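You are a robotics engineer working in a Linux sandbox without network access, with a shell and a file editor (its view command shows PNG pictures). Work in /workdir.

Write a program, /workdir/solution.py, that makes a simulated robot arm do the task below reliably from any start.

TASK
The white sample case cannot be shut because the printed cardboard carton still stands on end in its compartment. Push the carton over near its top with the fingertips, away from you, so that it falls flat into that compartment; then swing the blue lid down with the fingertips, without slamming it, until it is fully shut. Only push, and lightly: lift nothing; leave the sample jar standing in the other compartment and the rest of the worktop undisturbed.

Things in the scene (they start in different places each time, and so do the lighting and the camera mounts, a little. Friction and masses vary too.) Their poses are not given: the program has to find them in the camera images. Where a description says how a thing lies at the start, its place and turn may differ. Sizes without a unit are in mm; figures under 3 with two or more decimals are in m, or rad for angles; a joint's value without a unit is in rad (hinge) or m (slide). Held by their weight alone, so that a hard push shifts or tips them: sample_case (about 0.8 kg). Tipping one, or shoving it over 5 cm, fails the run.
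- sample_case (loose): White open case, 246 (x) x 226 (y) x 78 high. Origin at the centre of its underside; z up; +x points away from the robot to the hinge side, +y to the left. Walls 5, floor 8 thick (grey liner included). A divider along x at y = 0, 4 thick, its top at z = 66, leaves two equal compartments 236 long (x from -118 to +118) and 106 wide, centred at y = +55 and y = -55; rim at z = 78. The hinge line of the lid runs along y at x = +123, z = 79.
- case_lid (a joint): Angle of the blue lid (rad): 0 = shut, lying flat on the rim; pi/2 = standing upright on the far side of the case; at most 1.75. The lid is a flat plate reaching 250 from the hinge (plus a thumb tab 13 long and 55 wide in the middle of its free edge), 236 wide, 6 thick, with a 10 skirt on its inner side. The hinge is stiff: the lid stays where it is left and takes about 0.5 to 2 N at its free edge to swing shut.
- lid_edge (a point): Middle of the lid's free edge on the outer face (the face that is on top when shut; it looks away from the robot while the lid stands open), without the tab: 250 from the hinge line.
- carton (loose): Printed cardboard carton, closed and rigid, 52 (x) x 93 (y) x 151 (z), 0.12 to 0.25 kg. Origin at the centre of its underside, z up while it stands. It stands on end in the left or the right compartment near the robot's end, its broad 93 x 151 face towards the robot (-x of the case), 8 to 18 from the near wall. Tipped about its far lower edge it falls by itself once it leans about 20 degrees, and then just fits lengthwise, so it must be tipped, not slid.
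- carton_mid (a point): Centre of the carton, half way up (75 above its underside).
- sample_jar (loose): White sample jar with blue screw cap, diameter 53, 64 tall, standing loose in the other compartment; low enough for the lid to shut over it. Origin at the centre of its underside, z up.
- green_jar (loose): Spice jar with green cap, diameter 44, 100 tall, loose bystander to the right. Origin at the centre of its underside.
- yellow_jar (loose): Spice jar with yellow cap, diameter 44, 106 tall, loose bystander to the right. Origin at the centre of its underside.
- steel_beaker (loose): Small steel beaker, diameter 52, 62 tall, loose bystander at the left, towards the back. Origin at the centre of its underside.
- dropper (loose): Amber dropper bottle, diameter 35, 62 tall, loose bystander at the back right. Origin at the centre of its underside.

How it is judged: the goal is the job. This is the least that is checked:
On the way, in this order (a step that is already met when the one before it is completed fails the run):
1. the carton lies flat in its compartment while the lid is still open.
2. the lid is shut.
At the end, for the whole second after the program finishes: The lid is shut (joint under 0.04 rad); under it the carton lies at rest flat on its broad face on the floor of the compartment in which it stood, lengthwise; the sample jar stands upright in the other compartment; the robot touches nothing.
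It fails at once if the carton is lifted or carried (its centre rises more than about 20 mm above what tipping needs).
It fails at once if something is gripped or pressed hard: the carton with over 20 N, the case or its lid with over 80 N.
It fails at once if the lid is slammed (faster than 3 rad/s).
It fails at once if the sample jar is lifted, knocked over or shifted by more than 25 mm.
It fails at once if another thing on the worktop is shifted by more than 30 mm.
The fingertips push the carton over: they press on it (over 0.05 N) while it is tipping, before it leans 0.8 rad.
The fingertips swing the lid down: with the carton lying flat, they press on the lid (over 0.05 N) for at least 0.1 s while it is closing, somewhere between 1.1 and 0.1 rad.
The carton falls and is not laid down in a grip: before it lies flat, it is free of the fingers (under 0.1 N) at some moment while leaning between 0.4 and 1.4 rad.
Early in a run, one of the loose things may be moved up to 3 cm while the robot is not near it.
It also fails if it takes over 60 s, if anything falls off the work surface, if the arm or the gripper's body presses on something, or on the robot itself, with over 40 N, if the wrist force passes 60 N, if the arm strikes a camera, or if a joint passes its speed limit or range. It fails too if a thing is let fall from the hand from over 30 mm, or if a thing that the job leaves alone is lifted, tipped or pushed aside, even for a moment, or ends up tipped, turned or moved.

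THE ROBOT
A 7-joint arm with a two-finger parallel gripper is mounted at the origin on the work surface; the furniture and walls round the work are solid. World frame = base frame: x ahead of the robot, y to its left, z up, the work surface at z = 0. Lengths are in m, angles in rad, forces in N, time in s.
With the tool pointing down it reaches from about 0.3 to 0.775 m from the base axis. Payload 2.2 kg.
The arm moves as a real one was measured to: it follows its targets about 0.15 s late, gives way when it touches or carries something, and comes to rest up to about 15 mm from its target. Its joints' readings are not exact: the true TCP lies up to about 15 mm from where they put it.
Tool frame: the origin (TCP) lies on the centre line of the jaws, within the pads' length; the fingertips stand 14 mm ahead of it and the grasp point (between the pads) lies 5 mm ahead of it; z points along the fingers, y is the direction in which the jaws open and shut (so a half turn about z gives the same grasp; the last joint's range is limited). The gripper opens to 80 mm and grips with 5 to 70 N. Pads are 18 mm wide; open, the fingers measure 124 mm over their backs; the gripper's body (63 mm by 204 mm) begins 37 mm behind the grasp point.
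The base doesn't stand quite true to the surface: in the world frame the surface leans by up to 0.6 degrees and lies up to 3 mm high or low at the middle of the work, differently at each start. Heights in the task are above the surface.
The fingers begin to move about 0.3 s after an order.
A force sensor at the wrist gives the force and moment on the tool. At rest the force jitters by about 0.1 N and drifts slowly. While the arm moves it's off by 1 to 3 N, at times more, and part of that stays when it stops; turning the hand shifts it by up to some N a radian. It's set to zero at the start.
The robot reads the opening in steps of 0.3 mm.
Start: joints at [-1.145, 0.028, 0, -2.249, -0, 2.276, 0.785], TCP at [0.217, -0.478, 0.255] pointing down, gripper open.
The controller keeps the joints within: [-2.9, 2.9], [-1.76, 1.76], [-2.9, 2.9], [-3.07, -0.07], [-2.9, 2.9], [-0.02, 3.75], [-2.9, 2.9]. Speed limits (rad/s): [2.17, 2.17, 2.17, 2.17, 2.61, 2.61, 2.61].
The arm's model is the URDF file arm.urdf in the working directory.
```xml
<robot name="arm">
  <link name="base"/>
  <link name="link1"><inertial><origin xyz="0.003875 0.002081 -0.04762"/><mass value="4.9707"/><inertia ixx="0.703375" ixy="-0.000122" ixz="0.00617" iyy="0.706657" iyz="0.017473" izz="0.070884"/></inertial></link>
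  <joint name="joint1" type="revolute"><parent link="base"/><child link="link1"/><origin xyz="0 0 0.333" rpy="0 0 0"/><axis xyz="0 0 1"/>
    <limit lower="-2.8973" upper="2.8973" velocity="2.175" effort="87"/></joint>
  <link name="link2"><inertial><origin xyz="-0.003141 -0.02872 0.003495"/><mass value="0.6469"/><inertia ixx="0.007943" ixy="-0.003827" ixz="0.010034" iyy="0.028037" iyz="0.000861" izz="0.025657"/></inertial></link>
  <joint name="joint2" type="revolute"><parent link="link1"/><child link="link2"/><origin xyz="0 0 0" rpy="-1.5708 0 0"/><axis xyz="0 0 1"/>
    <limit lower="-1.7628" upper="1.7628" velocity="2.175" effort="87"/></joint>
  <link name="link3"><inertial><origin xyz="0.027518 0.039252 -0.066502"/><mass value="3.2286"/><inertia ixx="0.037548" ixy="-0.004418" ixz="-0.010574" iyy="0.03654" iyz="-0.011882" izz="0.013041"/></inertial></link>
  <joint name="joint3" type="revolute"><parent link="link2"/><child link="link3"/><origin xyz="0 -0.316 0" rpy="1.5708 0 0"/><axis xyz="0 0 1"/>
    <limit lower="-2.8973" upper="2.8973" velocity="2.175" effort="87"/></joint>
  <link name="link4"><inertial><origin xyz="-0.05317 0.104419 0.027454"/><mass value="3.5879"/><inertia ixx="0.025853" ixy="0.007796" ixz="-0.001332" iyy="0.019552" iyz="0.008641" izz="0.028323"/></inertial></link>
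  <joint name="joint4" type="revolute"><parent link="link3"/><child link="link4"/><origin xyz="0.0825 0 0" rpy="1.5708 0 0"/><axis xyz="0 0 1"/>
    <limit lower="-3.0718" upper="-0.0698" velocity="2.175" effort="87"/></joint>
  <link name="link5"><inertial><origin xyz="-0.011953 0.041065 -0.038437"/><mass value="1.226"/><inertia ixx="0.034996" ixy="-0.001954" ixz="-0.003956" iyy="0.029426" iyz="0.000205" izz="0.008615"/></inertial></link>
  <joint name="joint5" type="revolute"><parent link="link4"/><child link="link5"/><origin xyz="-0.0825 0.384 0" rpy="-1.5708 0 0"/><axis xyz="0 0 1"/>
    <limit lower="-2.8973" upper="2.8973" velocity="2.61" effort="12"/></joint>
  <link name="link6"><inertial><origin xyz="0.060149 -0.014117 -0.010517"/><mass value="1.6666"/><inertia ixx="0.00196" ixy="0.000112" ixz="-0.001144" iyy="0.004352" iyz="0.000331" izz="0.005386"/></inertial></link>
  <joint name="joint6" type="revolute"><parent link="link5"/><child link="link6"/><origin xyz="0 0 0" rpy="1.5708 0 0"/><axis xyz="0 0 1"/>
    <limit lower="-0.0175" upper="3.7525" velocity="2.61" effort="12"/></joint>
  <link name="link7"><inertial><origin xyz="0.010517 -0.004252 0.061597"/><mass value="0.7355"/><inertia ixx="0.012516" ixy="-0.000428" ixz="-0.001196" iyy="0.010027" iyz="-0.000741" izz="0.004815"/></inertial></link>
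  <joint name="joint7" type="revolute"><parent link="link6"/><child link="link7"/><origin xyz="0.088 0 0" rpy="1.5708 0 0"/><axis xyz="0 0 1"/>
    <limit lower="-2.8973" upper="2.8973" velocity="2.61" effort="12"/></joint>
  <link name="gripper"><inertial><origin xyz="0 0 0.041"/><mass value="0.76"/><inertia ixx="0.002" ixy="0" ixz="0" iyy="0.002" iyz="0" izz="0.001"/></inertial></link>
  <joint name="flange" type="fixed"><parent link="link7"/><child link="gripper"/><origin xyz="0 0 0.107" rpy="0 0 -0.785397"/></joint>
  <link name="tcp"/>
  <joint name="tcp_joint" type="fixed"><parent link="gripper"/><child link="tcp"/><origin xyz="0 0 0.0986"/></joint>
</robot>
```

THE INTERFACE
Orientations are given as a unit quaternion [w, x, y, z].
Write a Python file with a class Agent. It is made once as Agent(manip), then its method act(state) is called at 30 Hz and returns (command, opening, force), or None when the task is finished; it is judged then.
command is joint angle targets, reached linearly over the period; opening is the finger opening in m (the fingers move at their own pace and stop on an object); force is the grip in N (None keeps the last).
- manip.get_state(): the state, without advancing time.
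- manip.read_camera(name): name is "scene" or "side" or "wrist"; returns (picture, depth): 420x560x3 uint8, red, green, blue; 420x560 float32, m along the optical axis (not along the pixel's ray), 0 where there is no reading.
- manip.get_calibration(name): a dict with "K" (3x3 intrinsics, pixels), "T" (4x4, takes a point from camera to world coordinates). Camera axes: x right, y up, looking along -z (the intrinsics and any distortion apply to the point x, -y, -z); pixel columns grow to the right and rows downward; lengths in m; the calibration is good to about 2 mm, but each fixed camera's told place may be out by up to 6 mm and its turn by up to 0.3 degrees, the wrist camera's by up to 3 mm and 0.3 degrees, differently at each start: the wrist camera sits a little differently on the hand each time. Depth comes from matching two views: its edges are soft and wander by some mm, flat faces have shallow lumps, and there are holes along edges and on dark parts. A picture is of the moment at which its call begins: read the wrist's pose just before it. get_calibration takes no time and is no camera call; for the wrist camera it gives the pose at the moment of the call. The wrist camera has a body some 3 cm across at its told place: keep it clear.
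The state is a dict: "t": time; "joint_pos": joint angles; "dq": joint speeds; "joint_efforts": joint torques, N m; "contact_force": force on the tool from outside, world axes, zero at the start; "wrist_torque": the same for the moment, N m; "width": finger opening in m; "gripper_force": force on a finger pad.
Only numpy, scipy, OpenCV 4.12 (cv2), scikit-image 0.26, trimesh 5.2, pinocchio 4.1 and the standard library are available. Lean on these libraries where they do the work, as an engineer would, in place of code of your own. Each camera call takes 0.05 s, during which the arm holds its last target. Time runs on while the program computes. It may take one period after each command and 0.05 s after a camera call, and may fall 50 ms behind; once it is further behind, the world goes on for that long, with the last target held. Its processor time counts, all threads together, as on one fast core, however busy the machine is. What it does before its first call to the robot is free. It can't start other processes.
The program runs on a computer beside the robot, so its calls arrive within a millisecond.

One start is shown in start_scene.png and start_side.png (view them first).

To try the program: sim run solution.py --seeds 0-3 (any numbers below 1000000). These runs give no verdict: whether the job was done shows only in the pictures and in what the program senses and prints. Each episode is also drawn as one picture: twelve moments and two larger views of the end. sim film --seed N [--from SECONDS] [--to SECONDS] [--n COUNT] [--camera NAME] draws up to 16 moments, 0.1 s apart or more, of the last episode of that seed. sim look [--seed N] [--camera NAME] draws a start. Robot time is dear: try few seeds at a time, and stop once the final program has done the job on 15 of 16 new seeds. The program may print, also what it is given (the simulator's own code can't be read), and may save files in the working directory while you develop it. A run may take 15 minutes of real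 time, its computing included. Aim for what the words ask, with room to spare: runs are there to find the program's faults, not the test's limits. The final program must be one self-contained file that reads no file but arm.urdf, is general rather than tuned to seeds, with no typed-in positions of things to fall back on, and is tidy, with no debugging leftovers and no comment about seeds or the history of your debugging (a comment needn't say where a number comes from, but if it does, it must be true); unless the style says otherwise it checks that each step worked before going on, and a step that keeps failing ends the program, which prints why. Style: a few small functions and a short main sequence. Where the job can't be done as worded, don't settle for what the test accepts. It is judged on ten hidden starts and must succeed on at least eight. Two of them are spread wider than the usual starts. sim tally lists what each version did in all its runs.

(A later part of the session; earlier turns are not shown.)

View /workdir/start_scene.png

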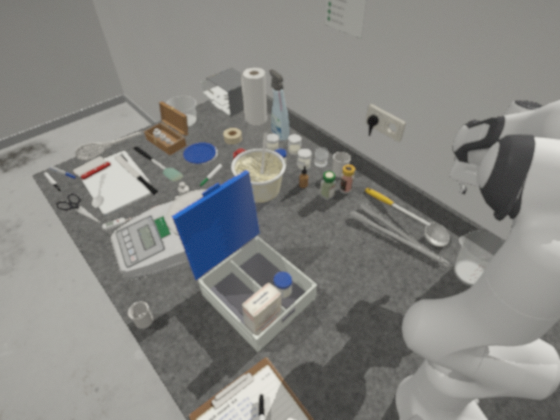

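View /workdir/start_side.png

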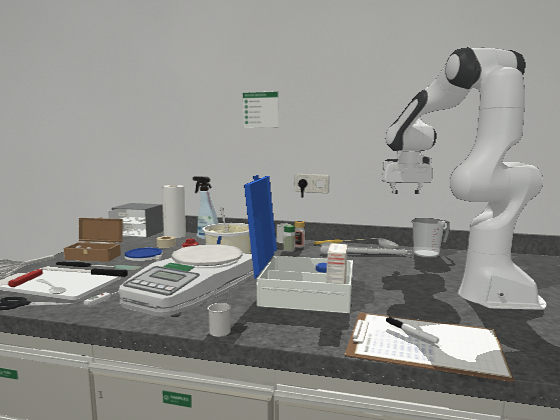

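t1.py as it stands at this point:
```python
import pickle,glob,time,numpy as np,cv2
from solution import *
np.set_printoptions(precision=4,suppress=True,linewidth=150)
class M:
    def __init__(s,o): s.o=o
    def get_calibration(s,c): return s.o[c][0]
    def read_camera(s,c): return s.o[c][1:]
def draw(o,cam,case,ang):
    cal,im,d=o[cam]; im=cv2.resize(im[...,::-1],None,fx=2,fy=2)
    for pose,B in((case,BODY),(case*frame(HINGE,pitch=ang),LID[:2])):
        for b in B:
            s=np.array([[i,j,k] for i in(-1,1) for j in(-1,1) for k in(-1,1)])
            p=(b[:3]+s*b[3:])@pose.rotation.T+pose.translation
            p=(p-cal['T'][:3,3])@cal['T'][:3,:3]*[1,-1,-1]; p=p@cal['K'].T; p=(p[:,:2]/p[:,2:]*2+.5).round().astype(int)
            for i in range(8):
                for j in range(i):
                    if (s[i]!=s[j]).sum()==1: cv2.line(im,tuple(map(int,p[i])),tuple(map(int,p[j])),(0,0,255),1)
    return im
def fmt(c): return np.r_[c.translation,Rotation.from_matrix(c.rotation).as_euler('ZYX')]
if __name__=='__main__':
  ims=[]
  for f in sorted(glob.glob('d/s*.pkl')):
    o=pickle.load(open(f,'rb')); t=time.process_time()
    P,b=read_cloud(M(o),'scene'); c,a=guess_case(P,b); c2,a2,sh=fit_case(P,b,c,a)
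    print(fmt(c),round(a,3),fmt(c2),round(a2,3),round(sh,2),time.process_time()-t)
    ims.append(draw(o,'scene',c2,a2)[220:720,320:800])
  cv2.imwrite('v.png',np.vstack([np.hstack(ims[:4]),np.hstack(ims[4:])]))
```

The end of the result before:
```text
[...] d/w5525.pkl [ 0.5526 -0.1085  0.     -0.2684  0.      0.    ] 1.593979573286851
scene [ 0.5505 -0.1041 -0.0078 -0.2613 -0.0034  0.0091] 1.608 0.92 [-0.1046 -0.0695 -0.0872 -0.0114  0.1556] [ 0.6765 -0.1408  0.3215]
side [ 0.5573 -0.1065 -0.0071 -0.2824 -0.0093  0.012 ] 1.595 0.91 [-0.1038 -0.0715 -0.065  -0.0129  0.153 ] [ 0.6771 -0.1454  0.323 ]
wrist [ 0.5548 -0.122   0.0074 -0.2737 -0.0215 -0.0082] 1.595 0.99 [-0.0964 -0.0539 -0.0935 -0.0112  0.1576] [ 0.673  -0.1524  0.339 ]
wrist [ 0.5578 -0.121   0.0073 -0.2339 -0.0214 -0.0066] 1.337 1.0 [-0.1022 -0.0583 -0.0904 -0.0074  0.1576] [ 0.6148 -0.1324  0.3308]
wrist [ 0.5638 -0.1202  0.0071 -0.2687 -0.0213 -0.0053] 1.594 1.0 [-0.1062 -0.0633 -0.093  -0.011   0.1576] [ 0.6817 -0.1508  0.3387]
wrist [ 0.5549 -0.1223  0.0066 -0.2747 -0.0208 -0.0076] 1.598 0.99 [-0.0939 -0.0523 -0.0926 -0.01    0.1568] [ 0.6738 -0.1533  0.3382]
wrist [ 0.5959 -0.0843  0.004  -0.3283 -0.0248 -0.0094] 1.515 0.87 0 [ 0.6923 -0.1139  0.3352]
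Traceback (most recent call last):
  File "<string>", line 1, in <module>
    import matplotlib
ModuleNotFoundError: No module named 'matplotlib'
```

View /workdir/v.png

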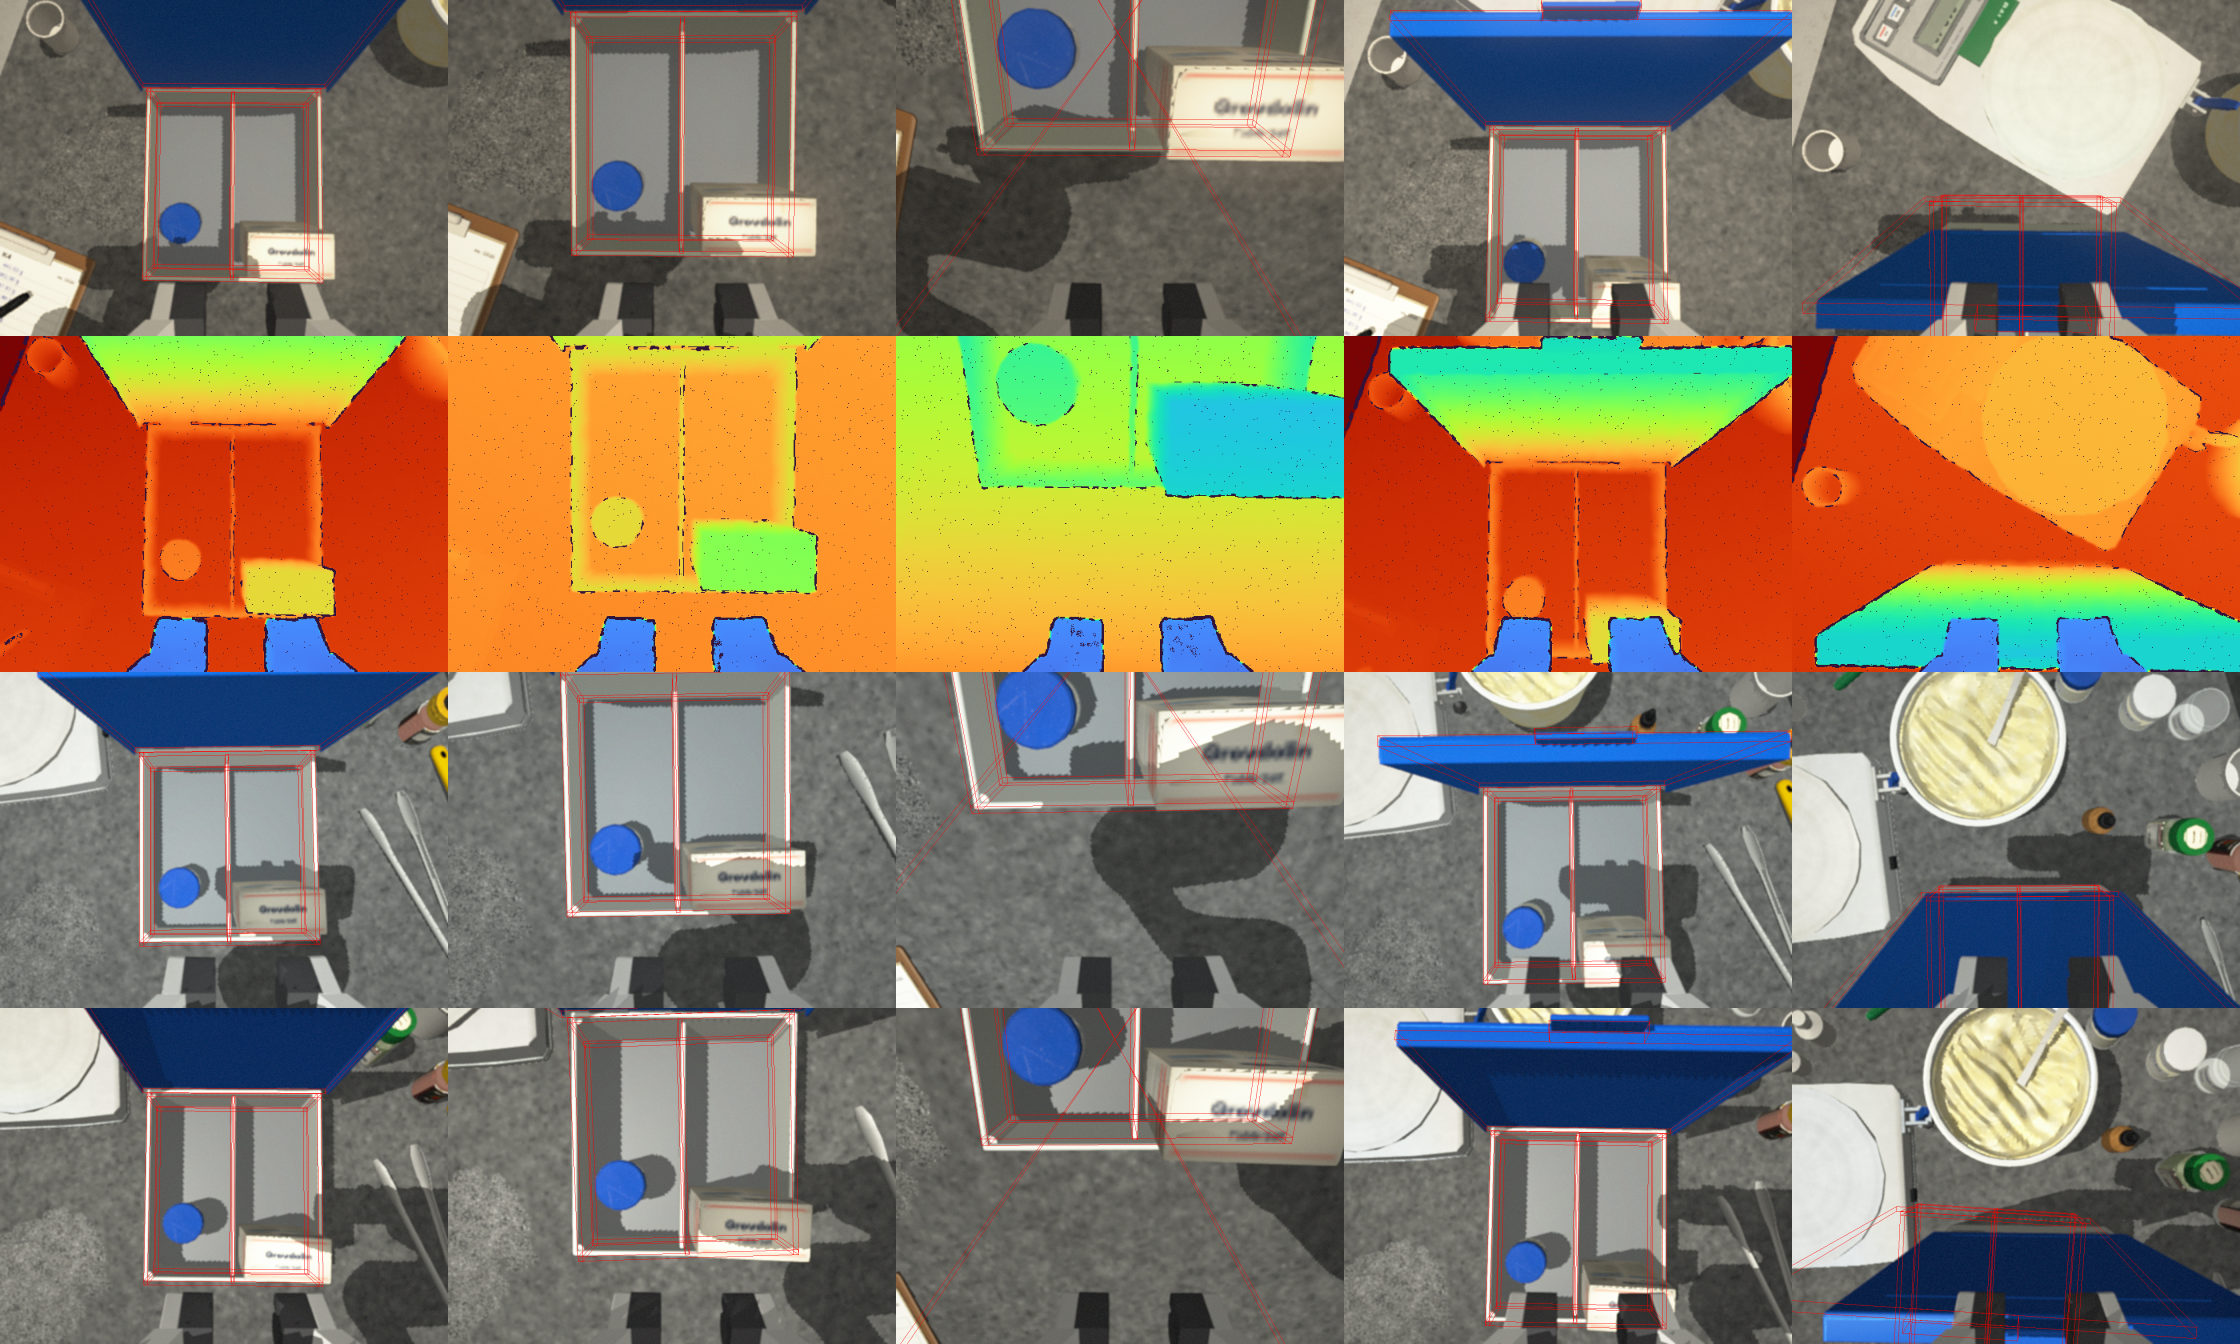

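```bash
cd /workdir; cat > solution.py <<'E'
"""Tip the carton over into its compartment, then swing the lid of the sample case shut."""
from collections import deque

import cv2
import numpy as np
import pinocchio as pin
from scipy.optimize import least_squares
from scipy.spatial.transform import Rotation

DT = 1 / 30
LAG = 5                     # control periods by which the arm trails its targets
TIP = 0.014                 # fingertips ahead of the TCP
PAD = 0.009                 # half the width of a finger
OPENING = 0.02              # both fingertips fit on the lid's tab
TRAVEL = 0.42               # fingertip height that clears the open lid
TRIES = 3

# The case in its own frame and the lid (plate, tab, skirt) in the hinge's, as boxes: centre, half size.
BODY = np.array([[0, 0, .004, .123, .113, .004], [0, 0, .033, .123, .002, .033],
                 [.1205, 0, .039, .0025, .113, .039], [-.1205, 0, .039, .0025, .113, .039],
                 [0, .1105, .039, .123, .0025, .039], [0, -.1105, .039, .123, .0025, .039]])
LID = np.array([[-.125, 0, .003, .125, .118, .003], [-.2565, 0, .003, .0065, .0275, .003],
                [-.2485, 0, -.005, .0015, .118, .005],
                [-.125, .1165, -.005, .125, .0015, .005], [-.125, -.1165, -.005, .125, .0015, .005]])
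HINGE = np.array([.123, 0, .079])
TAB_END = np.array([-.263, 0, .006])
FLOOR, RIM, COMPARTMENT_Y = 0.008, 0.078, 0.055
CARTON_THICK, CARTON_WIDE, CARTON_TALL = 0.052, 0.093, 0.151
JAR_TALL = 0.064


class Failure(Exception):
    """A step did not work and the program has to stop."""


# Geometry

def frame(position, yaw=0.0, pitch=0.0):
    return pin.SE3(Rotation.from_euler("ZY", [yaw, pitch]).as_matrix(), np.array(position, float))


def local(pose, points):
    return (points - pose.translation) @ pose.rotation


def hand(tip, tilt=0.0):
    """TCP pose with the fingertips at `tip`, pointing down and `tilt` forwards."""
    return frame(tip, pitch=-tilt) * pin.SE3(np.diag([1., -1, -1]), np.array([0, 0, TIP]))


def on_carton(lean):
    """Hand 18 mm below the top of the carton's near face, seen from the middle of the upright carton's top."""
    pivot = frame([CARTON_THICK / 2, 0, -CARTON_TALL], pitch=lean)
    return hand(pivot.act(np.array([-CARTON_THICK, 0, CARTON_TALL - 0.018])) - [PAD, 0, 0])


def on_lid(angle, gap=0.0):
    """Hand `gap` off the lid's outer face, overlapping the end of the tab by 27 mm, in the case's frame."""
    tilt = 0.2 * angle      # adds reach behind the open lid
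    end = frame(HINGE, pitch=angle).act(TAB_END)
    corner = frame(end, pitch=min(angle, np.pi / 2 - tilt)).act(np.array([0.027, 0, gap]))
    return hand(corner, tilt) * frame([PAD, 0, 0])


# Vision

def read_cloud(manip, camera):
    """World points and which of them are blue, without depth edges and the robot's own fingers."""
    calibration = manip.get_calibration(camera)
    picture, depth = manip.read_camera(camera)
    K, T = calibration["K"], calibration["T"]
    step = cv2.morphologyEx(depth, cv2.MORPH_GRADIENT, np.ones((3, 3), np.uint8))
    v, u = np.nonzero((depth > 0.14) & (step < 0.025 * depth))
    rays = np.c_[(u - K[0, 2]) / K[0, 0], (K[1, 2] - v) / K[1, 1], -np.ones(len(u))]
    blue = cv2.inRange(cv2.cvtColor(picture, cv2.COLOR_RGB2HSV), (98, 110, 25), (125, 255, 255))
    return (rays * depth[v, u, None]) @ T[:3, :3].T + T[:3, 3], blue[v, u] > 0


def box_distance(points, boxes):
    outside = np.abs(points[:, None] - boxes[:, :3]) - boxes[:, 3:]
    return (np.linalg.norm(np.maximum(outside, 0), axis=2) + np.minimum(outside.max(2), 0)).min(1)


def within(points, centre, half):
    return points[(np.abs(points - centre) < half).all(1)]


def thin(points, count):
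    return points[::max(1, len(points) // count)]


def guess_case(points, blue):
    """Rough pose of the case and angle of the lid, from the plane of the standing lid."""
    lid = points[blue & (points[:, 2] > 0.13) & (points[:, 2] < 0.36) & (np.hypot(*points.T[:2]) < 0.9)]
    if len(lid) < 300:
        raise Failure("no open blue lid in sight")
    lid = lid[np.linalg.norm(lid - np.median(lid, 0), axis=1) < 0.18]
    centre = lid.mean(0)
    normal = np.linalg.svd(lid - centre, full_matrices=False)[2][2]
    normal *= np.sign(normal[:2] @ centre[:2])
    yaw, angle = np.arctan2(normal[1], normal[0]), np.arccos(normal[2])
    ahead = HINGE[0] - (centre[2] - HINGE[2]) / np.tan(angle)
    return frame([*centre[:2], 0], yaw) * frame([-ahead, 0, 0]), angle


def fit_case(points, blue, case, angle):
    """Fit the boxes and the worktop to a cloud: pose of the case, angle of the lid, share of points that fit."""
    def misfit(x, body, lid, worktop):
        pose = case * pin.exp6(x[:6])
        return np.r_[box_distance(local(pose, body), BODY), local(pose, worktop)[:, 2],
                     box_distance(local(pose * frame(HINGE, pitch=angle + x[6]), lid), LID)]

    plain, coloured = thin(points[~blue], 40000), thin(points[blue], 3000)
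    for reach in (0.06, 0.025, 0.012):
        p = local(case, plain)
        beyond = (np.abs(p[:, :2]) - BODY[0, 3:5]).max(1)
        body = plain[(beyond < reach) & (p[:, 2] > 0.025) & (p[:, 2] < RIM + 0.02)]
        worktop = plain[(beyond > reach) & (beyond < 0.15) & (np.abs(p[:, 2]) < min(reach, 0.03))]
        lid = coloured[box_distance(local(case * frame(HINGE, pitch=angle), coloured), LID) < 1.5 * reach]
        if min(len(body), len(worktop), len(lid)) < 100:
            raise Failure("the case is not in view of the wrist camera")
        fit = least_squares(misfit, np.zeros(7), args=(thin(body, 700), thin(lid, 300), thin(worktop, 400)),
                            loss="cauchy", f_scale=reach / 6, max_nfev=15)
        case, angle = case * pin.exp6(fit.x[:6]), angle + fit.x[6]
    return case, angle, np.mean(np.abs(fit.fun) < 0.005)


def standing_carton(points, blue, case):
    """Middle of the upright carton's top in the case's frame, or None."""
    top = within(local(case, points[~blue]), [-0.07, 0, FLOOR + CARTON_TALL], [0.09, 0.15, 0.015])
    if len(top) < 200:
        return None
    top = within(top, np.median(top, 0), [0.04, 0.065, 0.004])
    low, high = np.percentile(top, [1, 99], axis=0)
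    return (low + high) / 2 if (high - low > [0.7 * CARTON_THICK, 0.7 * CARTON_WIDE, 0]).all() else None


def carton_is_flat(points, blue, case, side):
    """Whether the carton's broad face is level, at its lying height, in the compartment on that side."""
    inside = within(local(case, points[~blue]), [0, side * COMPARTMENT_Y, 0.1], [0.11, 0.04, 0.1])
    face = inside[np.abs(inside[:, 2] - FLOOR - CARTON_THICK) < 0.006]
    return (len(face) > 0.5 * len(inside) and np.mean(inside[:, 2] > RIM) < 0.02
            and np.ptp(np.percentile(face[:, 0], [2, 98])) > 0.8 * CARTON_TALL)


def jar_stands(points, blue, case, side):
    cap = within(local(case, points[blue]), [0, side * COMPARTMENT_Y, FLOOR + JAR_TALL], [0.115, 0.053, 0.006])
    return len(cap) > 300


def lowered_lid_angle(points, blue, case):
    """Slope of the lid once it has been swung down."""
    lid = within(local(case, points[blue]), [0, 0, RIM + 0.13], [0.1, 0.1, 0.13])
    if len(lid) < 1000:
        raise Failure("the lid is not over the case")
    return -np.arctan(np.polyfit(lid[:, 0], lid[:, 2], 1)[0])


# Motion

class Arm:
    """Cartesian moves as generators of joint targets, with the arm's resting error trimmed out."""

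    def __init__(self, manip):
        self.manip = manip
        self.model = pin.buildModelFromUrdf("arm.urdf")
        self.data = self.model.createData()
        self.tcp = self.model.getFrameId("tcp")
        self.q = np.array(manip.get_state()["joint_pos"])
        self.sent = deque([self.q] * LAG, LAG)
        self.trim = np.zeros(7)

    def pose(self, q):
        pin.framesForwardKinematics(self.model, self.data, q)
        return self.data.oMf[self.tcp].copy()

    def solve(self, goal):
        """Joint angles for `goal` next to the present ones, keeping the elbow up."""
        q = self.q
        for _ in range(4):
            error = pin.log6(self.pose(q).actInv(goal)).vector
            J = pin.computeFrameJacobian(self.model, self.data, q, self.tcp)
            inverse = J.T @ np.linalg.inv(J @ J.T + 1e-4 * np.eye(6))
            q = q + inverse @ error - 0.01 * q[2] * (np.eye(7) - inverse @ J)[2]
        q = np.clip(q, self.model.lowerPositionLimit + 0.05, self.model.upperPositionLimit - 0.05)
        if np.abs(q - self.q).max() > 1.8 * DT or np.linalg.norm(pin.log6(self.pose(q).actInv(goal)).vector) > 0.01:
            raise Failure("the path is out of the arm's reach")
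        return q

    def follow(self, path, seconds, gain=0.0, limit=np.inf):
        """Run along path(0..1); stop and return True if the wrist force changes by more than `limit`."""
        rest = np.array(self.manip.get_state()["contact_force"])
        for s in np.linspace(0, 1, int(seconds / DT) + 2)[1:]:
            state = self.manip.get_state()
            if np.linalg.norm(state["contact_force"] - rest) > limit:
                return True
            self.trim = np.clip(self.trim + gain * DT * (self.sent[0] - state["joint_pos"]), -0.04, 0.04)
            self.q = self.solve(path((1 - np.cos(np.pi * s)) / 2))
            self.sent.append(self.q)
            yield self.q + self.trim
        return False

    def move(self, goal, speed=0.22, settle=0.0):
        """Move in a straight line through free space, then spend `settle` seconds closing in on the goal."""
        start = self.pose(self.q)
        shift, turn = goal.translation - start.translation, pin.log3(start.rotation.T @ goal.rotation)

        def line(s):
            return pin.SE3(start.rotation @ pin.exp3(s * turn), start.translation + s * shift)

        seconds = 0.4 + max(np.linalg.norm(shift) / speed, np.linalg.norm(turn) / 0.6)
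        if (yield from self.follow(line, seconds, limit=15)):
            raise Failure("the hand ran into something")
        if settle:
            yield from self.follow(lambda s: goal, 0.2)
            yield from self.follow(lambda s: goal, settle, gain=2.0)

    def rise(self, height):
        pose = self.pose(self.q)
        yield from self.move(frame([0, 0, height - pose.translation[2]]) * pose)


# The task

def look_down(arm, case):
    """Cloud from the wrist camera, high above the case."""
    yield from arm.move(case * hand([-0.08, 0, TRAVEL], 0.45), settle=0.8)
    return read_cloud(arm.manip, "wrist")


def survey(arm, case, angle):
    """Locate the open case relative to the hand."""
    for _ in range(TRIES):
        cloud = yield from look_down(arm, case)
        case, angle, share = fit_case(*cloud, case, angle)
        if share > 0.6:
            return cloud, case, angle
    raise Failure("the view of the case does not match its description")


def tip_carton(arm, case, top):
    """Aim again from close by, then push the carton past its balance along the arc it turns on."""
    start, end = -0.16, 0.5
    yield from arm.move(case * hand(top + [-0.055, 0, 0.085]), settle=0.8)
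    top = standing_carton(*read_cloud(arm.manip, "wrist"), case)
    if top is None:
        return
    carton = case * frame(top)
    yield from arm.move(carton * frame([0, 0, 0.06]) * on_carton(start))
    yield from arm.move(carton * on_carton(start), speed=0.08, settle=0.8)
    yield from arm.follow(lambda s: carton * on_carton(start + s * (end - start)), 3.0, gain=1.0, limit=10)
    last = arm.pose(arm.q)
    yield from arm.follow(lambda s: last, 0.4)
    yield from arm.move(carton * hand([-0.04, 0, 0.08]))


def swing_lid(arm, case, angle):
    """Reach behind the lid, lead it round its hinge, and ease it on to the rim until that pushes back."""
    gap, nearly, beyond = 0.025, 0.08, -0.08
    first = max(angle, nearly)
    yield from arm.move(case * on_lid(first, gap) * frame([0, 0, -0.06]), settle=0.4)
    yield from arm.move(case * on_lid(first, gap), speed=0.08, settle=0.4)
    yield from arm.follow(lambda s: case * on_lid(first, gap * (1 - s)), 1.0, limit=10)
    blocked = yield from arm.follow(lambda s: case * on_lid(first + s * (nearly - first)),
                                    0.5 + 3.5 * first, gain=1.0, limit=10)
    if not blocked:
        yield from arm.follow(lambda s: case * on_lid(nearly + s * (beyond - nearly)), 3.5, limit=6)
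    yield from arm.rise(arm.pose(arm.q).translation[2] + 0.06)


def job(arm):
    case, angle = guess_case(*read_cloud(arm.manip, "scene"))
    yield from arm.rise(TRAVEL)
    cloud, case, angle = yield from survey(arm, case, angle)

    for _ in range(TRIES):
        top = standing_carton(*cloud, case)
        if top is None:
            raise Failure("the carton neither stands on end nor lies flat")
        side = np.sign(top[1])
        yield from tip_carton(arm, case, top)
        cloud, case, angle = yield from survey(arm, case, angle)
        if carton_is_flat(*cloud, case, side):
            break
    else:
        raise Failure("the carton will not fall over")
    if not jar_stands(*cloud, case, -side):
        raise Failure("the sample jar does not stand in its compartment")

    for _ in range(TRIES):
        yield from swing_lid(arm, case, angle)
        cloud = yield from look_down(arm, case)
        angle = lowered_lid_angle(*cloud, case)
        if angle < 0.02:
            print("Done: the carton lies flat and the lid is shut.")
            return
    raise Failure("the lid will not shut")


class Agent:
    def __init__(self, manip):
        self.commands = job(Arm(manip))

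    def act(self, state):
        try:
            return next(self.commands), OPENING, 5.0
        except StopIteration:
            return None
        except Failure as reason:
            print(f"Stopped: {reason}.")
            return None
E
cat > t4.py <<'E'
from t1 import *
rng=np.random.default_rng(0)
for f in sorted(glob.glob('d/w*.pkl')):
    log,views,(H,a)=pickle.load(open(f,'rb')); c=pin.SE3(H)
    F=np.array([l[0]['contact_force'] for l in log]); i=np.linalg.norm(F,axis=1).argmax(); print('maxF',F[i],log[i][0]['t'],log[-1][0]['t'],F[i-6:i+7:3])
    P,b=read_cloud(M(views[0]),'wrist'); t=time.process_time(); c2,a2,sh=fit_case(P,b,c,a); print(fmt(c2),a2,sh,time.process_time()-t,standing_carton(P,b,c2),standing_carton(*read_cloud(M(views[2]),'wrist'),c2),jar_stands(P,b,c2,1),carton_is_flat(P,b,c2,-1))
    for th in np.arange(8)*np.pi/4:
        c3,a3,sh=fit_case(P,b,c2*frame([.045*np.cos(th),.045*np.sin(th),rng.uniform(-.015,.015)],rng.uniform(-.1,.1)),a)
        print('   ',fmt(c3)-fmt(c2),round(a3-a2,3),round(sh,2))
E
OMP_NUM_THREADS=1 python t4.py
```

```text
maxF [-0.3367  7.8518 -2.5209] 0.45 17.6167 [[-0.0911  0.2054 -0.2607]
 [-0.3897  0.469  -0.8997]
 [-0.3367  7.8518 -2.5209]
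 [ 0.4677  4.783  -1.5484]
 [ 0.1553  1.5934 -2.525 ]]
[ 0.5213  0.0552  0.0086  0.3099 -0.0051 -0.017 ] 1.6314401833579766 0.9951456310679612 0.14806521299999997 [-0.0764 -0.0575  0.1575] [-0.0755 -0.0515  0.1562] True False
    [-0.0001  0.     -0.     -0.0007  0.0001  0.0005] -0.039 1.0
    [-0.0001  0.0001 -0.     -0.0012 -0.0003  0.0002] -0.038 0.99
    [ 0.      0.0001 -0.0001 -0.0004 -0.0004  0.    ] 0.0 0.99
    [-0.0001  0.     -0.     -0.0017  0.0002 -0.0003] -0.039 0.99
    [-0.      0.      0.     -0.0001  0.0005  0.0002] -0.001 1.0
    [-0.     -0.     -0.0001 -0.      0.0005 -0.    ] -0.001 0.99
    [-0.      0.0001 -0.     -0.0004 -0.0002 -0.0001] 0.0 1.0
    [ 0.      0.     -0.      0.     -0.0001  0.0002] 0.0 1.0
maxF [-0.9086 -0.665  -3.5007] 11.5 16.95 [[-2.0566 -0.8455 -0.475 ]
 [-0.8512 -0.7648 -1.9094]
 [-0.9086 -0.665  -3.5007]
 [-1.5229 -0.1547 -0.5041]
 [-1.6081 -1.2099  0.4688]]
[ 0.5566 -0.1302  0.0114 -0.3216 -0.0194 -0.0042] 1.4596075529697523 0.9982905982905983 0.2027998219999998 [-0.0763 -0.0523  0.1578] [-0.0772 -0.0487  0.1569] True False
    [-0.      0.      0.      0.      0.0004  0.0003] -0.0 1.0
    [-0.      0.0001  0.0001 -0.0002  0.0009  0.0003] -0.001 1.0
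    [ 0.      0.      0.0001 -0.0006  0.0005 -0.0001] -0.033 1.0
    [ 0.      0.      0.     -0.0002  0.0001  0.0004] -0.032 1.0
    [-0.0001  0.      0.      0.0001  0.001  -0.    ] -0.001 1.0
    [ 0.      0.0001  0.0001 -0.0005  0.0002  0.0003] -0.032 1.0
    [-0.      0.      0.      0.      0.0009  0.0003] -0.001 1.0
    [-0.      0.      0.     -0.0002  0.0008  0.0001] -0.033 1.0
maxF [-0.2774 -0.0093 -2.9931] 0.4167 17.0167 [[-0.0748  0.1516  0.0308]
 [-0.413   0.4736 -1.4495]
 [-0.2774 -0.0093 -2.9931]
 [-0.0318 -0.8087 -2.0711]
 [-0.5758  0.4757 -1.016 ]]
[ 0.5596 -0.1233  0.0074 -0.2734 -0.0217 -0.0087] 1.564741398190761 0.9958677685950413 0.20897406200000024 [-0.0803 -0.0525  0.1573] [-0.0816 -0.0493  0.1566] True False
    [-0.      0.      0.0001 -0.0001 -0.      0.0004] 0.038 1.0
    [ 0.0114  0.04    0.      0.002  -0.0025  0.0008] 0.002 0.81
    [ 0.0117  0.0417 -0.0001  0.0009 -0.0013  0.0008] 0.04 0.8
    [-0.      0.      0.0001 -0.0001 -0.0003  0.0006] 0.039 1.0
    [-0.      0.      0.     -0.0001 -0.0003  0.0002] 0.039 1.0
    [ 0.      0.0001  0.      0.0002 -0.0001  0.0005] 0.0 1.0
    [-0.      0.0001  0.     -0.     -0.0001  0.0007] 0.038 1.0
    [-0.0041  0.0012  0.0001 -0.003  -0.0009  0.0007] 0.027 0.99
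```

```bash
cd /workdir; sim film --seed 1 --from 0 --to 1.2 --n 6 --camera side; cat > t5.py <<'E'
from t1 import *
log,views,_=pickle.load(open('d/w5168.pkl','rb'))
for st,q,c in log[:26]: print(round(st['t'],2),st['contact_force'],st['wrist_torque'],st['width'],st['gripper_force'],st['dq'][[0,1,3]])
o=pickle.load(open('d/s1_6757.pkl','rb'))
for cam in ['scene','side']:
  P,b=read_cloud(M(o),cam); k=(abs(P[:,0]-.25)<.25)&(P[:,1]<-.3)&(P[:,2]>.15)&(P[:,2]<.5); print(np.histogram(P[k,1],np.arange(-.8,-.3,.02)))
E
python t5.py
```

```text
picture: /workdir/pics/part_0_1.png
0.0 [0. 0. 0.] [ 0.0025 -0.0058  0.0017] 0.08063999999999999 0.0 [-0.0027 -0.0005  0.0023]
0.08 [-0.0531  0.0611 -0.0786] [ 0.001  -0.0053  0.0018] 0.08063999999999999 0.0 [-0.0005 -0.0019 -0.0023]
0.12 [ 0.0317 -0.0191 -0.0595] [ 0.0068  0.0044 -0.0057] 0.08063999999999999 0.0 [-0.0004  0.0007 -0.0019]
0.15 [-0.014   0.031   0.0199] [ 0.0009  0.0034 -0.0033] 0.08063999999999999 0.0 [-0.0022  0.001   0.0008]
0.18 [-0.0238  0.2389 -0.    ] [0.0175 0.0129 0.0057] 0.08063999999999999 0.0 [-0.0019  0.0018 -0.0009]
0.22 [ 0.0007  0.0998 -0.0751] [0.0131 0.0071 0.0111] 0.08063999999999999 0.0 [ 0.0008 -0.0021  0.0003]
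0.25 [-0.0911  0.2054 -0.2607] [ 0.0221  0.0115 -0.002 ] 0.08063999999999999 0.0 [0.0019 0.0034 0.0027]
0.28 [-0.0209  0.3563 -0.5267] [ 0.0464  0.0188 -0.0085] 0.08063999999999999 0.0 [ 0.0019 -0.0009  0.0167]
0.32 [-0.2147  0.6059 -0.4852] [ 0.0567  0.0226 -0.0009] 0.08063999999999999 0.0 [-0.0031 -0.0068  0.0499]
0.35 [-0.3897  0.469  -0.8997] [ 0.0659  0.0292 -0.0014] 0.08063999999999999 0.0 [-0.0016 -0.029   0.0785]
0.38 [-0.7066 -0.3234 -1.4373] [0.0111 0.0004 0.0088] 0.07929599999999999 0.0 [-0.0005 -0.0619  0.1157]
0.42 [-0.1443  0.3524 -1.0583] [-0.0018 -0.0102  0.0018] 0.07728 0.0 [-0.0018 -0.0998  0.1575]
0.45 [-0.3367  7.8518 -2.5209] [ 0.732  -0.2983 -0.676 ] 0.074256 0.0 [ 0.002  -0.1516  0.1721]
0.48 [ 0.5482  4.2688 -2.2483] [ 0.3833 -0.0799 -0.1815] 0.07123199999999999 0.0 [ 0.0029 -0.2112  0.1637]
0.52 [-0.6935  4.5792 -1.86  ] [ 0.3999 -0.0444 -0.2304] 0.06820799999999999 0.0 [-0.0006 -0.2536  0.1953]
0.55 [ 0.4677  4.783  -1.5484] [ 0.3383 -0.0447 -0.1796] 0.064848 0.0 [-0.0013 -0.2856  0.2341]
0.58 [ 0.4148  5.1095 -1.4686] [ 0.3282 -0.0609 -0.1767] 0.061487999999999994 0.0 [-0.003  -0.3068  0.2722]
0.62 [-1.1725  3.1653 -2.2149] [ 0.2423 -0.0214 -0.1277] 0.058128 0.0 [ 0.     -0.321   0.3001]
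0.65 [ 0.1553  1.5934 -2.525 ] [ 0.1663 -0.0298 -0.0763] 0.054768 0.0 [-0.0018 -0.3283  0.3359]
0.68 [-0.2655  1.2385 -1.7597] [ 0.084   0.0058 -0.0325] 0.051407999999999995 0.0 [ 0.0014 -0.3178  0.3611]
0.72 [ 0.7393  0.0523 -1.8723] [ 0.0182  0.0088 -0.0035] 0.048048 0.0 [ 0.0007 -0.3108  0.3792]
0.75 [ 0.5762  0.5739 -2.0606] [0.0167 0.003  0.0014] 0.044688 0.0 [-0.0007 -0.291   0.3917]
0.78 [ 0.1718  0.0784 -0.8086] [0.0214 0.0056 0.0061] 0.041664 0.0 [ 0.003  -0.2657  0.3902]
0.82 [-0.2024  0.5171 -0.2755] [0.0192 0.0025 0.0028] 0.038304 0.0 [ 0.0011 -0.2454  0.3877]
0.85 [-0.7127 -0.4168 -0.2505] [ 0.0278  0.0096 -0.0084] 0.034943999999999996 0.0 [-0.0006 -0.2184  0.3814]
0.88 [-0.4917  0.106   0.5038] [0.033  0.0202 0.0003] 0.031584 0.0 [ 0.0011 -0.1925  0.3754]
(array([   0,    0,    0,    0,    0,    0,    0,    0,    0,    0,    0,    0, 2574, 4345,    0,    0,    0,  333,  313,   19,    0,    0,    3,
        259]), array([-0.8 , -0.78, -0.76, -0.74, -0.72, -0.7 , -0.68, -0.66, -0.64, -0.62, -0.6 , -0.58, -0.56, -0.54, -0.52, -0.5 , -0.48, -0.46, -0.44, -0.42,
       -0.4 , -0.38, -0.36, -0.34, -0.32]))
(array([   0,    0,    0,    0,    0,    0,    0,    0,    0,    0,    0,    0, 2542, 4486,   60,  170,  212,  318,  397,   48,    7,  123,  241,
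        270]), array([-0.8 , -0.78, -0.76, -0.74, -0.72, -0.7 , -0.68, -0.66, -0.64, -0.62, -0.6 , -0.58, -0.56, -0.54, -0.52, -0.5 , -0.48, -0.46, -0.44, -0.42,
       -0.4 , -0.38, -0.36, -0.34, -0.32]))
```

View /workdir/pics/part_0_1.png

```bash
cd /workdir; cat > t5.py <<'E'
from t1 import *
for f in sorted(glob.glob('d/s*.pkl')):
  o=pickle.load(open(f,'rb'))
  for cam in ['scene','side']:
    P,b=read_cloud(M(o),cam); k=(abs(P[:,0]-.45)<.5)&(P[:,1]<-.52)&(P[:,2]>.2)&(P[:,2]<.5)&(abs(P[:,0]-.2)>.15); Q=P[k]
    c=np.linalg.lstsq(np.c_[Q[:,0]-.25,Q[:,2]-.3,np.ones(len(Q))],Q[:,1],rcond=None)[0]
    k=(abs(P[:,0]-.25)<.25)&(P[:,1]>-.51)&(P[:,1]<-.2)&(P[:,2]<.22)
    print(f,cam,c,'tallest below hand',P[k][P[k,2].argmax()])
E
python t5.py
```

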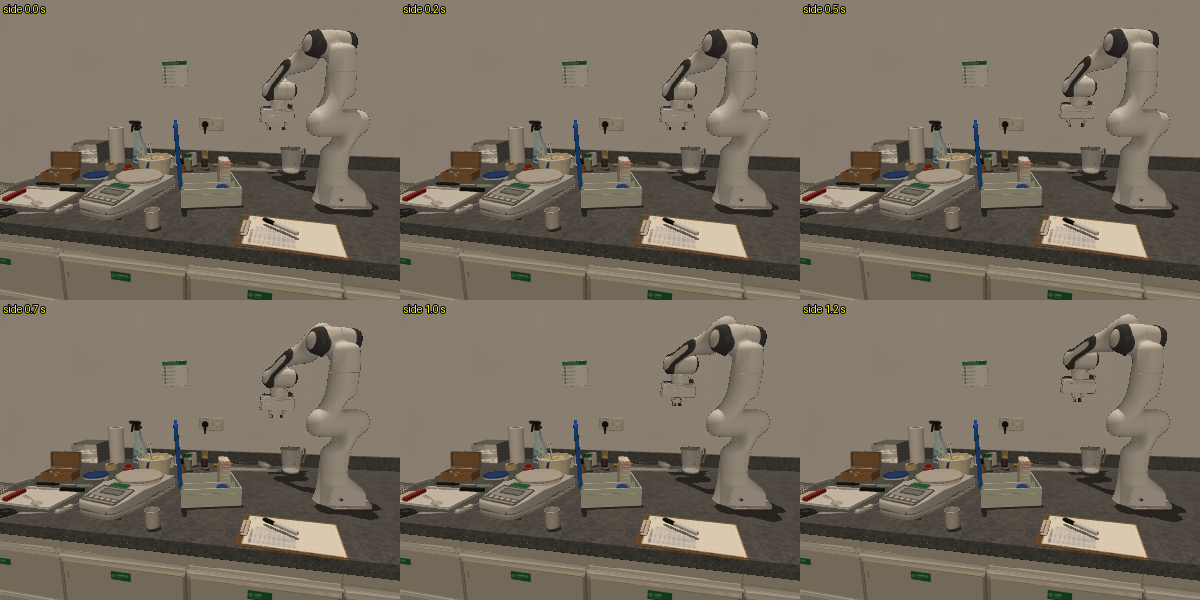

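```text
d/s0_3227.pkl scene [-0.0029 -0.0159 -0.5388] tallest below hand [ 0.1094 -0.4708  0.1342]
d/s0_3227.pkl side [ 0.0021 -0.022  -0.5432] tallest below hand [ 0.097  -0.4738  0.1216]
d/s1_6757.pkl scene [ 0.001  -0.011  -0.5382] tallest below hand [ 0.0915 -0.4511  0.1305]
d/s1_6757.pkl side [ 0.0005 -0.0014 -0.5376] tallest below hand [ 0.1599 -0.5046  0.1354]
d/s2_2454.pkl scene [ 0.0014 -0.0179 -0.5377] tallest below hand [ 0.1457 -0.4689  0.116 ]
d/s2_2454.pkl side [ 0.0072 -0.0138 -0.5406] tallest below hand [ 0.1263 -0.503   0.1171]
d/s3_4305.pkl scene [-0.0006 -0.0044 -0.5369] tallest below hand [ 0.4448 -0.2054  0.1628]
d/s3_4305.pkl side [-0.0022 -0.0093 -0.5378] tallest below hand [ 0.1306 -0.4989  0.1329]
d/s4_4470.pkl scene [ 0.0036 -0.0064 -0.5388] tallest below hand [ 0.1164 -0.4734  0.1423]
d/s4_4470.pkl side [ 0.0008 -0.0091 -0.5477] tallest below hand [ 0.1086 -0.5058  0.1313]
d/s5_116.pkl scene [ 0.0034 -0.014  -0.5398] tallest below hand [ 0.1968 -0.395   0.1319]
d/s5_116.pkl side [ 0.0036 -0.0182 -0.5392] tallest below hand [ 0.0804 -0.3897  0.1303]
d/s5_6897.pkl scene [ 0.0026 -0.008  -0.5361] tallest below hand [ 0.094  -0.4517  0.1423]
d/s5_6897.pkl side [-0.0021 -0.0069 -0.5334] tallest below hand [ 0.0723 -0.4172  0.1354]
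d/s7_1450.pkl scene [-0.0008 -0.0199 -0.5441] tallest below hand [ 0.1795 -0.4479  0.1186]
d/s7_1450.pkl side [ 0.0042 -0.013  -0.5349] tallest below hand [ 0.0968 -0.3584  0.129 ]
```

```bash
cd /workdir; python - <<'E'
s=open('solution.py').read()
def rep(a,b):
    global s
    assert s.count(a)==1,a
    s=s.replace(a,b)
rep('''# The case in its own frame and the lid (plate, tab, skirt) in the hinge's, as boxes: centre, half size.''','''# The case in its own frame and the lid (inner face, skirt) in the hinge's, as boxes: centre, half size.''')
rep('''LID = np.array([[-.125, 0, .003, .125, .118, .003], [-.2565, 0, .003, .0065, .0275, .003],
                [-.2485, 0, -.005, .0015, .118, .005],''','''LID = np.array([[-.125, 0, 0, .125, .118, 0], [-.2485, 0, -.005, .0015, .118, .005],''')
rep('''        body = plain[(beyond < reach) & (p[:, 2] > 0.025) & (p[:, 2] < RIM + 0.02)]
''','''        lying_carton = np.abs(p[:, 2] - FLOOR - CARTON_THICK) < 0.005
        body = plain[(beyond < reach) & (p[:, 2] > 0.025) & (p[:, 2] < RIM + 0.02) & ~lying_carton]
''')
rep("share > 0.6","share > 0.88")
rep('''    def rise(self, height):
        pose = self.pose(self.q)
        yield from self.move(frame([0, 0, height - pose.translation[2]]) * pose)
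''','''    def shift(self, offset):
        yield from self.move(frame(offset) * self.pose(self.q))
''')
rep("arm.rise(arm.pose(arm.q).translation[2] + 0.06)","arm.shift([0, 0, 0.06])")
rep('''    yield from arm.rise(TRAVEL)
''','''    x, y, z = arm.pose(arm.q).translation
    yield from arm.shift([-0.2 * x, -0.2 * y, TRAVEL - z])      # inwards too: the hand starts next to the wall
''')
open('solution.py','w').write(s)
E
cat > tail.txt <<'E'

import pickle,time
np.set_printoptions(precision=4,suppress=True,linewidth=160)
LOG=[];VIEWS=[];MM=[]
def _fmt(x):
    if isinstance(x,pin.SE3): return np.r_[x.translation,Rotation.from_matrix(x.rotation).as_euler('ZYX')]
    if isinstance(x,tuple): return [_fmt(i) for i in x]
    return round(float(x),4) if isinstance(x,float) else x
def _wrap(n):
    f=globals()[n]
    def g(*a):
        r=f(*a); print('%.1f'%MM[0].get_state()['t'],n,_fmt(r)); return r
    globals()[n]=g
for n in 'guess_case fit_case standing_carton carton_is_flat jar_stands lowered_lid_angle'.split(): _wrap(n)
_f=Arm.follow
def follow(self,path,seconds,gain=0.0,limit=np.inf):
    i=len(LOG); r=yield from _f(self,path,seconds,gain,limit)
    if limit<np.inf and len(LOG)>i:
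        F=np.array([l[0]['contact_force'] for l in LOG[i:]]); F=F-F[0]; k=np.linalg.norm(F,axis=1).argmax()
        if limit<15 or np.linalg.norm(F[k])>4: print('  %.1f-%.1f limit %g hit %s frac %.2f peak'%(LOG[i][0]['t'],LOG[-1][0]['t'],limit,r,(len(LOG)-i)*DT/seconds),F[k])
    return r
Arm.follow=follow
class _M:
    def __init__(s,m): s.m=m; s.get_state=m.get_state; s.get_calibration=m.get_calibration
    def read_camera(s,c):
        cal=s.m.get_calibration(c); r=s.m.read_camera(c); VIEWS.append({c:(cal,)+tuple(r)}); return r
_A=Agent
class Agent(_A):
    def __init__(s,m): MM.append(m); super().__init__(_M(m))
    def act(s,st):
        r=super().act(st)
        if r is None:
            n='d/r%d.pkl'%(VIEWS[0]['scene'][0]['T'][0,3]*1e5%10000); print(n); pickle.dump((LOG,VIEWS),open(n,'wb'))
        else: LOG.append((st,r[0]))
        return r
E
OMP_NUM_THREADS=1 python t4.py | grep -v '^ \[' ; cat solution.py tail.txt > dev.py; sim run dev.py --seeds 1,4 || sim run dev.py --seeds 0-1
```

```text
maxF [-0.3367  7.8518 -2.5209] 0.45 17.6167 [[-0.0911  0.2054 -0.2607]
[ 0.5213  0.0553  0.0085  0.3094 -0.0051 -0.0172] 1.6314037766598013 0.9943785134291068 0.19499426599999992 [-0.0764 -0.0576  0.1575] [-0.0755 -0.0516  0.1562] True False
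    [-0.      0.0001  0.0001  0.0001 -0.0001  0.0005] 0.0 0.99
    [-0.      0.0001 -0.      0.0002 -0.0004  0.0003] 0.001 0.99
    [-0.     -0.     -0.0001  0.0001  0.      0.0001] 0.0 0.99
    [ 0.      0.      0.      0.     -0.0001  0.0002] 0.0 0.99
    [ 0.      0.0001 -0.      0.0002 -0.0006  0.0003] 0.001 0.99
    [ 0.      0.      0.     -0.     -0.0002  0.0001] 0.0 0.99
    [-0.      0.      0.0001  0.0002  0.0001  0.0004] 0.0 0.99
    [-0.      0.0001  0.      0.0001 -0.0002  0.0003] 0.0 0.99
maxF [-0.9086 -0.665  -3.5007] 11.5 16.95 [[-2.0566 -0.8455 -0.475 ]
[ 0.5566 -0.1302  0.0115 -0.3218 -0.0192 -0.004 ] 1.459522799534933 0.9968334388853705 0.1669088860000003 [-0.0763 -0.0523  0.1577] [-0.0771 -0.0486  0.1568] True False
    [ 0.0001 -0.0001 -0.0001  0.0004  0.0004 -0.    ] -0.001 1.0
    [-0.      0.     -0.      0.0002  0.0008  0.0001] -0.001 1.0
    [ 0.0001 -0.      0.      0.0005  0.0004 -0.0003] -0.001 1.0
    [-0.0001 -0.0001 -0.      0.0008  0.0006 -0.0002] -0.001 1.0
    [ 0.0001 -0.0001 -0.      0.0005 -0.0001 -0.0002] -0.0 1.0
    [ 0.     -0.      0.      0.0005 -0.0002 -0.0002] 0.0 1.0
    [-0.     -0.     -0.0001  0.0003  0.0001  0.    ] -0.0 1.0
    [ 0.     -0.0001 -0.      0.0004  0.0006 -0.    ] -0.001 1.0
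maxF [-0.2774 -0.0093 -2.9931] 0.4167 17.0167 [[-0.0748  0.1516  0.0308]
[ 0.5597 -0.1232  0.0076 -0.2744 -0.0226 -0.0077] 1.60435272597774 0.9967018469656992 0.1783714409999999 [-0.0802 -0.0525  0.1573] [-0.0814 -0.0494  0.1566] True False
    [-0.      0.     -0.0001  0.0003  0.0011 -0.0006] -0.001 1.0
    [ 0.0119  0.0421 -0.0001  0.0013 -0.0007 -0.0004] 0.0 0.78
    [ 0.0195  0.069  -0.0004 -0.0012  0.0001 -0.0005] -0.001 0.71
    [-0.      0.0001 -0.0002  0.0003  0.0009 -0.0003] -0.001 0.99
    [-0.      0.0001 -0.0001  0.0003  0.0006 -0.0004] -0.001 1.0
    [-0.     -0.     -0.0001  0.0002  0.0007 -0.0006] -0.001 1.0
    [ 0.      0.     -0.0001  0.0001 -0.0001  0.0001] 0.0 1.0
    [-0.      0.     -0.0001  0.      0.0006 -0.0003] -0.001 1.0
seed 1: ran (32.84 s, 0.21 s of it while the program computed)
  peaks (forces smoothed over 0.04 s; joint_speed as a share of its limit): {'wrist_N': 11.19, 'joint_speed': 0.39}
  printed:
    0.1 guess_case [array([0.5169, 0.0668, 0.    , 0.3154, 0.    , 0.    ]), 1.6246]
    5.5 fit_case [array([ 0.5206,  0.0551,  0.0087,  0.3113, -0.0046, -0.0168]), 1.6325, 0.99]
    5.5 standing_carton [-0.0767 -0.0573  0.1576]
    7.9 standing_carton [-0.0768 -0.0552  0.1556]
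      10.8-13.8 limit 10 hit False frac 1.01 peak [-0.3054 -1.2104  0.6504]
    17.7 fit_case [array([ 0.5216,  0.0557,  0.0086,  0.31  , -0.0057, -0.016 ]), 1.6298, 0.978]
    17.7 carton_is_flat True
    17.7 jar_stands True
      21.8-22.8 limit 10 hit False frac 1.03 peak [-0.3809 -0.6026  0.333 ]
      22.8-29.0 limit 10 hit False frac 1.00 peak [ 2.4113 -0.7492  1.8134]
      29.0-31.1 limit 6 hit True frac 0.60 peak [0.7472 0.2571 0.2641]
      31.1-31.5 limit 15 hit True frac 0.59 peak [  6.339    0.3824 -13.3637]
    Stopped: the hand ran into something.
    d/r4126.pkl
seed 4: ran (32.23 s, 0.23 s of it while the program computed)
  peaks (forces smoothed over 0.04 s; joint_speed as a share of its limit): {'wrist_N': 10.88, 'joint_speed': 0.4}
  printed:
    0.1 guess_case [array([0.5173, 0.1054, 0.    , 0.2994, 0.    , 0.    ]), 1.515]
    5.5 fit_case [array([ 0.5288,  0.0927,  0.0098,  0.2998, -0.0065, -0.0176]), 1.5341, 0.9884]
    5.5 standing_carton [-0.0795  0.0548  0.1576]
    7.9 standing_carton [-0.079   0.0601  0.1566]
      10.8-13.8 limit 10 hit False frac 1.01 peak [-0.9804 -0.4867  1.077 ]
    17.7 fit_case [array([ 0.5303,  0.0938,  0.0097,  0.2975, -0.0105, -0.0157]), 1.5339, 0.9644]
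    17.7 carton_is_flat True
    17.7 jar_stands True
      21.6-22.6 limit 10 hit False frac 1.03 peak [ 1.2957  0.408  -0.5149]
      22.7-28.5 limit 10 hit False frac 1.01 peak [2.2137 0.6376 2.3049]
      28.6-30.5 limit 6 hit True frac 0.56 peak [ 0.336   0.8195 -0.695 ]
      30.5-30.9 limit 15 hit True frac 0.59 peak [  4.9928  -0.1873 -13.9985]
    Stopped: the hand ran into something.
    d/r3427.pkl
seed 1 drawn, picture: /workdir/pics/film_16_1.png
seed 4 drawn, picture: /workdir/pics/film_16_4.png
2 run
```

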